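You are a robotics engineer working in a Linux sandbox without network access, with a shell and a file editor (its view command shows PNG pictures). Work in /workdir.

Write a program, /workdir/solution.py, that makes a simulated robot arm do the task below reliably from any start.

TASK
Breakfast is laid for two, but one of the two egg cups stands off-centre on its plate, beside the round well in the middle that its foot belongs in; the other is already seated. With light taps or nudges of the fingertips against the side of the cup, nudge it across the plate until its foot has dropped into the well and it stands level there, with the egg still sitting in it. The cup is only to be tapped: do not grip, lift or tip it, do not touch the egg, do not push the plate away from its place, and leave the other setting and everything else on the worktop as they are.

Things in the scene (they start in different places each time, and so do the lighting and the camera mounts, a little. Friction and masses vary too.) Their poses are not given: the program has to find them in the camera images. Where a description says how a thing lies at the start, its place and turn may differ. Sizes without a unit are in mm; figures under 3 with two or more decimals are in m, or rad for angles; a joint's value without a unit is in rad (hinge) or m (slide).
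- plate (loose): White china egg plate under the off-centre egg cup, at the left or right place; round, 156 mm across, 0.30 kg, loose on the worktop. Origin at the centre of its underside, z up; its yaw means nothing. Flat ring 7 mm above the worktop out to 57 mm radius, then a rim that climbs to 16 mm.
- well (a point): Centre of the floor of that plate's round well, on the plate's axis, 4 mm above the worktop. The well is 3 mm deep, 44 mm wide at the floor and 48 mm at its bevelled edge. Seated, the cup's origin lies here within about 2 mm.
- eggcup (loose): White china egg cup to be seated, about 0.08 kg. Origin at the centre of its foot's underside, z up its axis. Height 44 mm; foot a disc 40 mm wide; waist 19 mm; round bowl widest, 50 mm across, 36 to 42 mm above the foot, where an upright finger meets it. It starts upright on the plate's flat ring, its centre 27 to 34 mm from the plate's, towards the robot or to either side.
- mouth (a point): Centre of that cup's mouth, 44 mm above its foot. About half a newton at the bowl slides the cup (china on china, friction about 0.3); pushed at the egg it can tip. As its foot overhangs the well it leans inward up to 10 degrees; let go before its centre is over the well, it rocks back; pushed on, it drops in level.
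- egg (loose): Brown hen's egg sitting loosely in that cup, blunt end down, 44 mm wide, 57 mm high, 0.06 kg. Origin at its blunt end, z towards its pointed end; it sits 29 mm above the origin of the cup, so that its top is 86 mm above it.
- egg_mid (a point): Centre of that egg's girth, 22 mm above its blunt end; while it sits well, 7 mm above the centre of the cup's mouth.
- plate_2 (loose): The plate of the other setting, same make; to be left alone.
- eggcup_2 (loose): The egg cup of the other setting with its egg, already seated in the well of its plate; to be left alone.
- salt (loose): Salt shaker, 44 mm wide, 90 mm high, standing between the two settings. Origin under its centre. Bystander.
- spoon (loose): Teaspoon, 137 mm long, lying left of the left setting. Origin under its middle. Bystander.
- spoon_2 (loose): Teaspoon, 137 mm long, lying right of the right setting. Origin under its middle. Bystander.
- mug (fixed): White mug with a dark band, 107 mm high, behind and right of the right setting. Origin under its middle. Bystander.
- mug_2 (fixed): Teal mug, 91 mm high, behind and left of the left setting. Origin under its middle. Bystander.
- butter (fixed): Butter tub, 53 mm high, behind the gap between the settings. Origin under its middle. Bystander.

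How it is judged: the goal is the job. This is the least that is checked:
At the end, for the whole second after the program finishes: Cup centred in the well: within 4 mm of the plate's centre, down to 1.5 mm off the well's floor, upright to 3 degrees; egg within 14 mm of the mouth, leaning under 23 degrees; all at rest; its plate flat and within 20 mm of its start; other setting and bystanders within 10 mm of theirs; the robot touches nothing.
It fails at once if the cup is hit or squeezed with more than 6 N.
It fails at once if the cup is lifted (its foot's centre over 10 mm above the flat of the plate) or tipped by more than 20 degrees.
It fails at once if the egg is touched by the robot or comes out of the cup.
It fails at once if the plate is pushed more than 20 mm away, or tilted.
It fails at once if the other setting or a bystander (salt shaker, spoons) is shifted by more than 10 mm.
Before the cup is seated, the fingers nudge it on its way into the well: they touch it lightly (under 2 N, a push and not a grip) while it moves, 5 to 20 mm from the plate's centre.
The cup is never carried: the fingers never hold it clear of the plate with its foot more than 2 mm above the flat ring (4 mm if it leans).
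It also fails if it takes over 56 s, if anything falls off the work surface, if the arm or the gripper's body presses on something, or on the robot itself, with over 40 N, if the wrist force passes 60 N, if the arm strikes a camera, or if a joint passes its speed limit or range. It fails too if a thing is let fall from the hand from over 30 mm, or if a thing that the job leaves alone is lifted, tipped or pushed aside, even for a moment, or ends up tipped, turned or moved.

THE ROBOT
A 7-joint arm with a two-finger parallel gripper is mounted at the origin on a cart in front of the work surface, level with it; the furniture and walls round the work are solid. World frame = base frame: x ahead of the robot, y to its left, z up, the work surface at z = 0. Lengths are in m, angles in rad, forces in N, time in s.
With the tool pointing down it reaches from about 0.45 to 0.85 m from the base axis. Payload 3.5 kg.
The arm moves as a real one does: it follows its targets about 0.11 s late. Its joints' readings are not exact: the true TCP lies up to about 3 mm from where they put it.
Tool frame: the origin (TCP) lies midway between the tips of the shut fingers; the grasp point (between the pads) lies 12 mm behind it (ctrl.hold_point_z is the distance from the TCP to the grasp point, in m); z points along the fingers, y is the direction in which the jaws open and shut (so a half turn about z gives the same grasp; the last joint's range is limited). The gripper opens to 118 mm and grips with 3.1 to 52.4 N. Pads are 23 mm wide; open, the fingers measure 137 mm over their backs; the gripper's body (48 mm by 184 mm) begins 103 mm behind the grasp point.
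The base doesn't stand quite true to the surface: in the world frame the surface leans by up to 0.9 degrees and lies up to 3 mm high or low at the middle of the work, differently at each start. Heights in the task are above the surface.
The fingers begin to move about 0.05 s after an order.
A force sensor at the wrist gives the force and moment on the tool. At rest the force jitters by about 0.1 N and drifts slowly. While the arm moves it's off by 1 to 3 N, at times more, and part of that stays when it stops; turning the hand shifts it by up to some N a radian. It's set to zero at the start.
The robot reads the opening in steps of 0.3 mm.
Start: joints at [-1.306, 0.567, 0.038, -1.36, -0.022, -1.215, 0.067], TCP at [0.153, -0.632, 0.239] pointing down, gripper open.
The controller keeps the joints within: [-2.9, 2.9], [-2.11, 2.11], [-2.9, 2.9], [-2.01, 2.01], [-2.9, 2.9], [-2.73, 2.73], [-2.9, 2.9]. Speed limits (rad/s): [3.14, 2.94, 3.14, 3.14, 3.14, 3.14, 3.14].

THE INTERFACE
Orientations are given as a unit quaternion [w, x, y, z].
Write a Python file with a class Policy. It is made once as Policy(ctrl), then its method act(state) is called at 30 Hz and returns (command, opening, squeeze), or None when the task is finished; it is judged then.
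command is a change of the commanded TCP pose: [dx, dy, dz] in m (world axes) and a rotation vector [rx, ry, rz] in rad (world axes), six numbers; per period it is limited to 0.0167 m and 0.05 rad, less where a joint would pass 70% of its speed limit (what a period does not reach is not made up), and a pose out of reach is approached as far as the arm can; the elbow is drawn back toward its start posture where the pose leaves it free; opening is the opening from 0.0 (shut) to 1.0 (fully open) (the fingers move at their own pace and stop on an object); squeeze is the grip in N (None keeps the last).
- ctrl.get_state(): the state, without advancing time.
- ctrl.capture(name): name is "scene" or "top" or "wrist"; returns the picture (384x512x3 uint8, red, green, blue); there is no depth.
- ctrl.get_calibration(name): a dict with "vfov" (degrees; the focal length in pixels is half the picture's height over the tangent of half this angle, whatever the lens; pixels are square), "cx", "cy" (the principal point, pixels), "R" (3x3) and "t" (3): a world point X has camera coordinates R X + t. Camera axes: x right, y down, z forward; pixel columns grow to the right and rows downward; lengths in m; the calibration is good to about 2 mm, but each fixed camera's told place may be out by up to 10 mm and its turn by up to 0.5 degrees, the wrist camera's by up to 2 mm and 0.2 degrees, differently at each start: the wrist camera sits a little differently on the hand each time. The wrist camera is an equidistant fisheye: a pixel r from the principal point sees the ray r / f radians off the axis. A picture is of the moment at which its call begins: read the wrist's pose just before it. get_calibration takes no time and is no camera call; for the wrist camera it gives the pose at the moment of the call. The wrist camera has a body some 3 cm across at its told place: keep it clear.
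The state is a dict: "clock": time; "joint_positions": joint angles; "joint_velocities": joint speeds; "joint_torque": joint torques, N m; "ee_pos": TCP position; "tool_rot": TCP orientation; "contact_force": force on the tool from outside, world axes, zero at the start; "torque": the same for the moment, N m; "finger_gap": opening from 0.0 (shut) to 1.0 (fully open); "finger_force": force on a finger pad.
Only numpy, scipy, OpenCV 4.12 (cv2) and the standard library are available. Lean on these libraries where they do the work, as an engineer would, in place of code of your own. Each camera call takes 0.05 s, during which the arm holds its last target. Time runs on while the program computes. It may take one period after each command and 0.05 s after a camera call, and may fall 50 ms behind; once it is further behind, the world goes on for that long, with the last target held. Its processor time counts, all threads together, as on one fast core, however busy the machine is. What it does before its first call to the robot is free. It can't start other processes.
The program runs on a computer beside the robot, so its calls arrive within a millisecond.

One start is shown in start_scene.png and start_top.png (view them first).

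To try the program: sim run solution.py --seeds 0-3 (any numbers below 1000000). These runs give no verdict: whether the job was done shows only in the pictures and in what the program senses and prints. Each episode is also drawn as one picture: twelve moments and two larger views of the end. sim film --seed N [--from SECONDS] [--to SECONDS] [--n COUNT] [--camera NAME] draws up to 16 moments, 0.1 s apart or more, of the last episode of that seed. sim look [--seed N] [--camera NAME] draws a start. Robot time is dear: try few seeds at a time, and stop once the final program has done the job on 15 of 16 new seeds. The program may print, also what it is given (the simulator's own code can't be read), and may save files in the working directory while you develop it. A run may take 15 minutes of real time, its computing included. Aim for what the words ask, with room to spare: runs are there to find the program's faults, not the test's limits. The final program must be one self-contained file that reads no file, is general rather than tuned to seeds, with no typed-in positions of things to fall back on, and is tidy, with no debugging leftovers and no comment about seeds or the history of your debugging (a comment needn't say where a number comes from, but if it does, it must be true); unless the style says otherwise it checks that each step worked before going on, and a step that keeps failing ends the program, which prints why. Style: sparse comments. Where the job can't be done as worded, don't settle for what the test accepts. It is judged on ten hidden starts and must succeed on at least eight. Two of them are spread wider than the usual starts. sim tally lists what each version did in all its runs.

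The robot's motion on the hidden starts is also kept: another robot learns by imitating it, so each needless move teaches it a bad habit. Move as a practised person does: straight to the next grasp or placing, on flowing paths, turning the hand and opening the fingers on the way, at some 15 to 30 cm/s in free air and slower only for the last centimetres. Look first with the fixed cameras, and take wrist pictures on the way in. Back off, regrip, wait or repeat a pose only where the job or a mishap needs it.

View /workdir/start_scene.png

View /workdir/start_top.png

```bash
cd /workdir; ls -la; sim --help; sim run --help; sim look --help; sim film --help; nproc; python3 -c "import cv2, scipy; print(cv2.__version__, scipy.__version__)"
```

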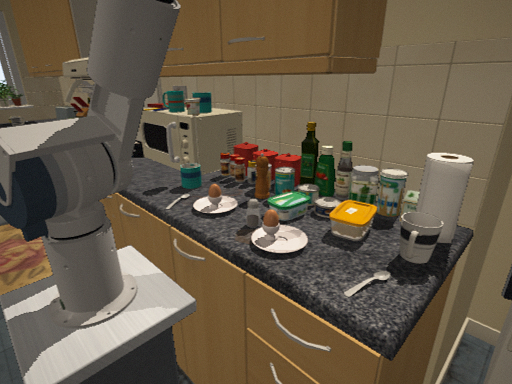

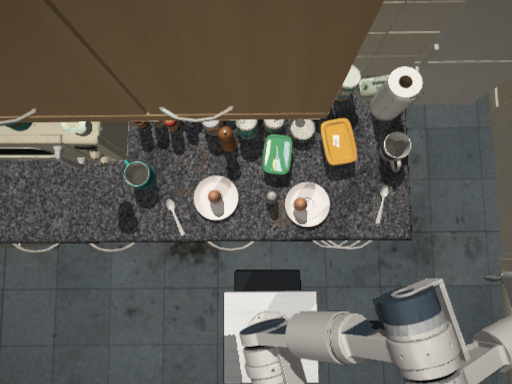

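```text
total 628
drwxr-xr-x  3 agent agent   4096 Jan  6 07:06 .
drwxr-xr-x 23 root  root    4096 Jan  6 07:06 ..
drwxr-xr-x  2 agent agent   4096 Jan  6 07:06 pics
-rw-r--r--  1 agent agent 336826 Jan  1  1970 start_scene.png
-rw-r--r--  1 agent agent 290560 Jan  1  1970 start_top.png
usage: sim [-h] {run,look,film,tally} ...

positional arguments:
  {run,look,film,tally}

options:
  -h, --help            show this help message and exit
usage: sim run [-h] [--seeds SEEDS] [--film] program

positional arguments:
  program

options:
  -h, --help     show this help message and exit
  --seeds SEEDS
  --film
usage: sim look [-h] [--seed SEED] [--camera CAMERA]

options:
  -h, --help       show this help message and exit
  --seed SEED
  --camera CAMERA
usage: sim film [-h] [--seed SEED] [--from START] [--to STOP] [--n N]
                [--camera CAMERA]

options:
  -h, --help       show this help message and exit
  --seed SEED
  --from START
  --to STOP
  --n N
  --camera CAMERA
4
4.12.0 1.16.1
```

```bash
cd /workdir; sim look --seed 0 --camera wrist; sim look --seed 0 --camera top; sim look --seed 1; ls pics; sim tally
cat > probe.py <<'E'
import numpy as np, cv2, pickle, time
class Policy:
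    def __init__(s, ctrl):
        s.c=ctrl
        print(ctrl.get_state()); print(ctrl.hold_point_z, [a for a in dir(ctrl) if not a.startswith('_')])
        d={}
        for n in ('scene','top','wrist'):
            d[n]=(ctrl.capture(n),ctrl.get_calibration(n)); print(n,d[n][1])
        d['st']=ctrl.get_state()
        import os
        os.makedirs('d',exist_ok=True)
        pickle.dump(d,open('d/start_%d.pkl'%(int(d['top'][0].astype(np.int64).sum())),'wb'))
    def act(s,st): return None
E
sim run probe.py --seeds 0
```

```text
picture: /workdir/pics/look_1.png
picture: /workdir/pics/look_2.png
picture: /workdir/pics/look_3.png
look_1.png
look_2.png
look_3.png
no runs yet
seed 0: ran (1.45 s)
  peaks (forces smoothed over 0.04 s; joint_speed as a share of its limit): {'wrist_N': 0.11, 'joint_speed': 0.0}
  printed:
    {'clock': 0.0, 'joint_positions': array([-1.30620125,  0.56743026,  0.03861644, -1.36060977, -0.02201434,
           -1.21531562,  0.06700991]), 'joint_velocities': array([-0.00113872, -0.0003534 , -0.00043263,  0.00018341,  0.00038361,
            0.00210514,  0.00064295]), 'joint_torque': array([-1.42575706e-01, -5.44067355e+01, -1.69765649e+00,  1.18791620e+01,
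           -5.75926649e-01,  1.34657196e-02,  1.63381384e-02]), 'ee_pos': array([ 0.1530957 , -0.63142088,  0.23776649]), 'tool_rot': array([-4.30512516e-04,  7.86005281e-01, -6.18219413e-01, -5.20179990e-04]), 'contact_force': array([0., 0., 0.]), 'torque': array([-0.00386004, -0.00249682, -0.00580612]), 'finger_force': 0.0, 'finger_gap': 1.0004409769335143}
    0.0115 ['IKError', 'capture', 'get_calibration', 'get_state', 'hold_point_z']
    scene {'vfov': 65.01519460571824, 'cx': 246.95795320971007, 'cy': 193.31142016161795, 'R': array([[ 0.71289017, -0.70016852, -0.03939097],
           [-0.29203538, -0.24533509, -0.92440577],
           [ 0.63757584,  0.67050334, -0.37937095]]), 't': array([-0.32066419,  0.20897238,  0.67834054])}
    top {'vfov': 49.88325086917644, 'cx': 257.724056267158, 'cy': 195.00419441655154, 'R': array([[-1.91929386e-04, -9.99976881e-01, -6.79717676e-03],
           [-9.93178751e-01,  9.83177451e-04, -1.16597605e-01],
           [ 1.16601592e-01,  6.72843302e-03, -9.93155978e-01]]), 't': array([0.0554637 , 0.50587247, 1.38394044])}
    wrist {'vfov': 62.457813740892554, 'cx': 256.27992678895316, 'cy': 198.1123481225052, 'R': array([[-9.71981904e-01, -2.35055256e-01, -4.53460250e-04],
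           [-2.25835233e-01,  9.33317494e-01,  2.79135993e-01],
           [-6.51891599e-02,  2.71417541e-01, -9.60251473e-01]]), 't': array([-0.00976568,  0.58799514,  0.61052458])}
1 run
```

View /workdir/pics/look_1.png

View /workdir/pics/look_2.png

View /workdir/pics/look_3.png

```bash
cd /workdir; ls -la . d pics
```

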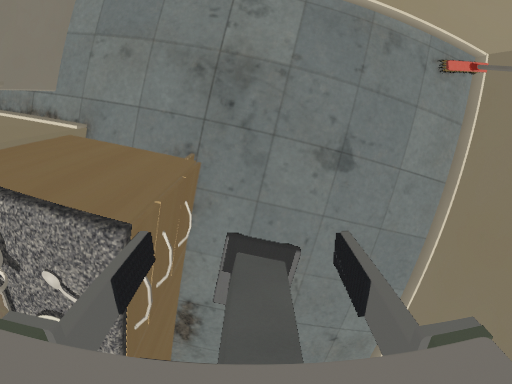

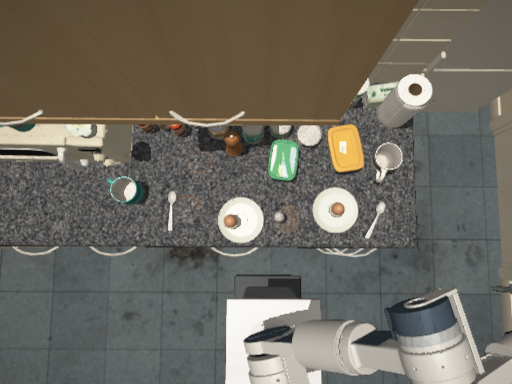

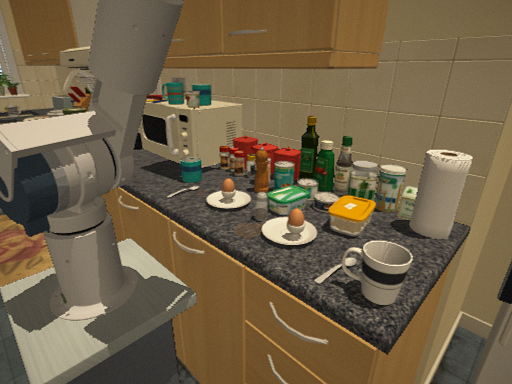

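```text
.:
total 636
drwxr-xr-x  4 agent agent   4096 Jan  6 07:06 .
drwxr-xr-x 23 root  root    4096 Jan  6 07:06 ..
drwxr-xr-x  2 agent agent   4096 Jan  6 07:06 d
drwxr-xr-x  2 agent agent   4096 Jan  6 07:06 pics
-rw-r--r--  1 agent agent    549 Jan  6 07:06 probe.py
-rw-r--r--  1 agent agent 336826 Jan  1  1970 start_scene.png
-rw-r--r--  1 agent agent 290560 Jan  1  1970 start_top.png

d:
total 1740
drwxr-xr-x 2 agent agent    4096 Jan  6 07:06 .
drwxr-xr-x 4 agent agent    4096 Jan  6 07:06 ..
-rw-r--r-- 1 agent agent 1771065 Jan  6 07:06 start_61156020.pkl

pics:
total 860
drwxr-xr-x 2 agent agent   4096 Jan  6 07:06 .
drwxr-xr-x 4 agent agent   4096 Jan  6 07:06 ..
-rw-r--r-- 1 agent agent 234785 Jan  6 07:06 look_1.png
-rw-r--r-- 1 agent agent 291460 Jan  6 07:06 look_2.png
-rw-r--r-- 1 agent agent 337739 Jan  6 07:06 look_3.png
```

```bash
cd /workdir; sed -i 's/print(ctrl.get_state()); print(ctrl.hold.*$/pass/; s/; print(n,d\[n\]\[1\])//' probe.py; sed -i "s#pickle.dump(d,open('d/start_%d.pkl'%(int(d\['top'\]\[0\].astype(np.int64).sum())),'wb'))#k=int(d['top'][0].astype(np.int64).sum()); print(k); pickle.dump(d,open('d/start_%d.pkl'%k,'wb'))#" probe.py; cat probe.py; sim run probe.py --seeds 1-11 | grep -v peaks
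cat > a1.py <<'E'
import pickle,glob,numpy as np,cv2,os
from scipy.spatial.transform import Rotation as Ro
np.set_printoptions(precision=4,suppress=True)
fs=sorted(glob.glob('d/start_*.pkl'),key=os.path.getmtime)
T=[];S=[]
for f in fs:
    d=pickle.load(open(f,'rb')); st=d['st']; q=st['tool_rot']; Rt=Ro.from_quat([*q[1:],q[0]]).as_matrix()
    c=d['wrist'][1]; C=-c['R'].T@c['t']
    print(f,Rt.T@(C-st['ee_pos']),(Rt.T@c['R'].T).ravel(),c['vfov'])
    for n in('top','scene'):
        c=d[n][1]; print('   ',n,-c['R'].T@c['t'],c['vfov'])
    T.append(cv2.resize(d['top'][0][140:260,150:390],None,fx=2.5,fy=2.5,interpolation=cv2.INTER_CUBIC))
    S.append(cv2.resize(d['scene'][0][160:280,150:390],None,fx=2.5,fy=2.5,interpolation=cv2.INTER_CUBIC))
print(Rt)
for n,L in(('T',T),('S',S)):
    cv2.imwrite(n+'.png',np.vstack([np.hstack(L[i:i+3]) for i in range(0,12,3)])[...,::-1])
E
python3 a1.py
```

```text
import numpy as np, cv2, pickle, time
class Policy:
    def __init__(s, ctrl):
        s.c=ctrl
        pass
        d={}
        for n in ('scene','top','wrist'):
            d[n]=(ctrl.capture(n),ctrl.get_calibration(n))
        d['st']=ctrl.get_state()
        import os
        os.makedirs('d',exist_ok=True)
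        k=int(d['top'][0].astype(np.int64).sum()); print(k); pickle.dump(d,open('d/start_%d.pkl'%k,'wb'))
    def act(s,st): return None
seed 1: ran (1.45 s)
  printed:
    57016710
seed 2: ran (1.45 s)
  printed:
    61606882
seed 3: ran (1.45 s)
  printed:
    59504032
seed 4: ran (1.45 s)
  printed:
    61722983
seed 5: ran (1.45 s)
  printed:
    57963838
seed 6: ran (1.45 s)
  printed:
    53323382
seed 7: ran (1.45 s)
  printed:
    51610242
seed 8: ran (1.45 s)
  printed:
    61355206
seed 9: ran (1.45 s)
  printed:
    60142984
seed 10: ran (1.45 s)
  printed:
    63539213
seed 11: ran (1.45 s)
  printed:
    58583876
11 run
d/start_61156020.pkl [ 0.0851  0.0104 -0.1845] [-0.0006 -0.9606 -0.2779  1.     -0.0004 -0.0006  0.0004 -0.2779  0.9606] 62.457813740892554
    top [0.3411 0.0457 1.4338] 49.88325086917644
    scene [-0.1429 -0.6281  0.4379] 65.01519460571824
d/start_57016710.pkl [ 0.0851  0.0104 -0.1845] [-0.0006 -0.9606 -0.2778  1.     -0.0004 -0.0006  0.0004 -0.2778  0.9606] 62.457813740892554
    top [0.3532 0.0496 1.425 ] 49.88325086917644
    scene [-0.1196 -0.6045  0.4474] 65.01519460571824
d/start_59504032.pkl [ 0.0851  0.0104 -0.1845] [-0.0006 -0.9606 -0.2778  1.     -0.0004 -0.0006  0.0004 -0.2778  0.9606] 62.457813740892554
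    top [0.3185 0.0326 1.446 ] 49.88325086917644
    scene [-0.1447 -0.6108  0.4352] 65.01519460571824
d/start_61722983.pkl [ 0.0851  0.0104 -0.1845] [-0.0006 -0.9606 -0.2779  1.     -0.0005 -0.0006  0.0004 -0.2779  0.9606] 62.457813740892554
    top [0.351  0.0498 1.4224] 49.88325086917644
    scene [-0.1279 -0.5981  0.4748] 65.01519460571824
d/start_61606882.pkl [ 0.0851  0.0104 -0.1845] [-0.0006 -0.9606 -0.2778  1.     -0.0004 -0.0006  0.0004 -0.2778  0.9606] 62.457813740892554
    top [0.3215 0.0239 1.4556] 49.88325086917644
    scene [-0.1501 -0.6261  0.436 ] 65.01519460571824
d/start_57963838.pkl [ 0.0851  0.0104 -0.1845] [-0.0006 -0.9606 -0.2778  1.     -0.0004 -0.0006  0.0004 -0.2778  0.9606] 62.457813740892554
    top [0.3146 0.0269 1.4485] 49.88325086917644
    scene [-0.1341 -0.5998  0.4313] 65.01519460571824
d/start_53323382.pkl [ 0.0851  0.0104 -0.1845] [-0.0006 -0.9606 -0.2778  1.     -0.0004 -0.0006  0.0004 -0.2778  0.9606] 62.457813740892554
    top [0.3358 0.024  1.4572] 49.88325086917644
    scene [-0.1193 -0.5944  0.4727] 65.01519460571824
d/start_51610242.pkl [ 0.0851  0.0104 -0.1845] [-0.0006 -0.9606 -0.2779  1.     -0.0004 -0.0006  0.0004 -0.2779  0.9606] 62.457813740892554
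    top [0.3258 0.0379 1.4215] 49.88325086917644
    scene [-0.161  -0.6197  0.4239] 65.01519460571824
d/start_61355206.pkl [ 0.0851  0.0104 -0.1845] [-0.0006 -0.9606 -0.2779  1.     -0.0004 -0.0006  0.0004 -0.2779  0.9606] 62.457813740892554
    top [0.3205 0.0519 1.4458] 49.88325086917644
    scene [-0.1531 -0.602   0.462 ] 65.01519460571824
d/start_63539213.pkl [ 0.0851  0.0104 -0.1845] [-0.0006 -0.9606 -0.2778  1.     -0.0004 -0.0006  0.0004 -0.2778  0.9606] 62.457813740892554
    top [0.342  0.0311 1.4576] 49.88325086917644
    scene [-0.1517 -0.6021  0.4429] 65.01519460571824
d/start_60142984.pkl [ 0.0851  0.0104 -0.1845] [-0.0006 -0.9606 -0.2779  1.     -0.0004 -0.0006  0.0004 -0.2779  0.9606] 62.457813740892554
    top [0.329  0.0507 1.4501] 49.88325086917644
    scene [-0.1444 -0.5877  0.4483] 65.01519460571824
d/start_58583876.pkl [ 0.0851  0.0104 -0.1845] [-0.0006 -0.9606 -0.2778  1.     -0.0004 -0.0006  0.0004 -0.2778  0.9606] 62.457813740892554
    top [0.3046 0.051  1.4191] 49.88325086917644
    scene [-0.1591 -0.5974  0.4551] 65.01519460571824
[[ 0.2356 -0.9718 -0.0003]
 [-0.9718 -0.2356  0.0013]
 [-0.0014 -0.     -1.    ]]
```

View /workdir/T.png

View /workdir/S.png

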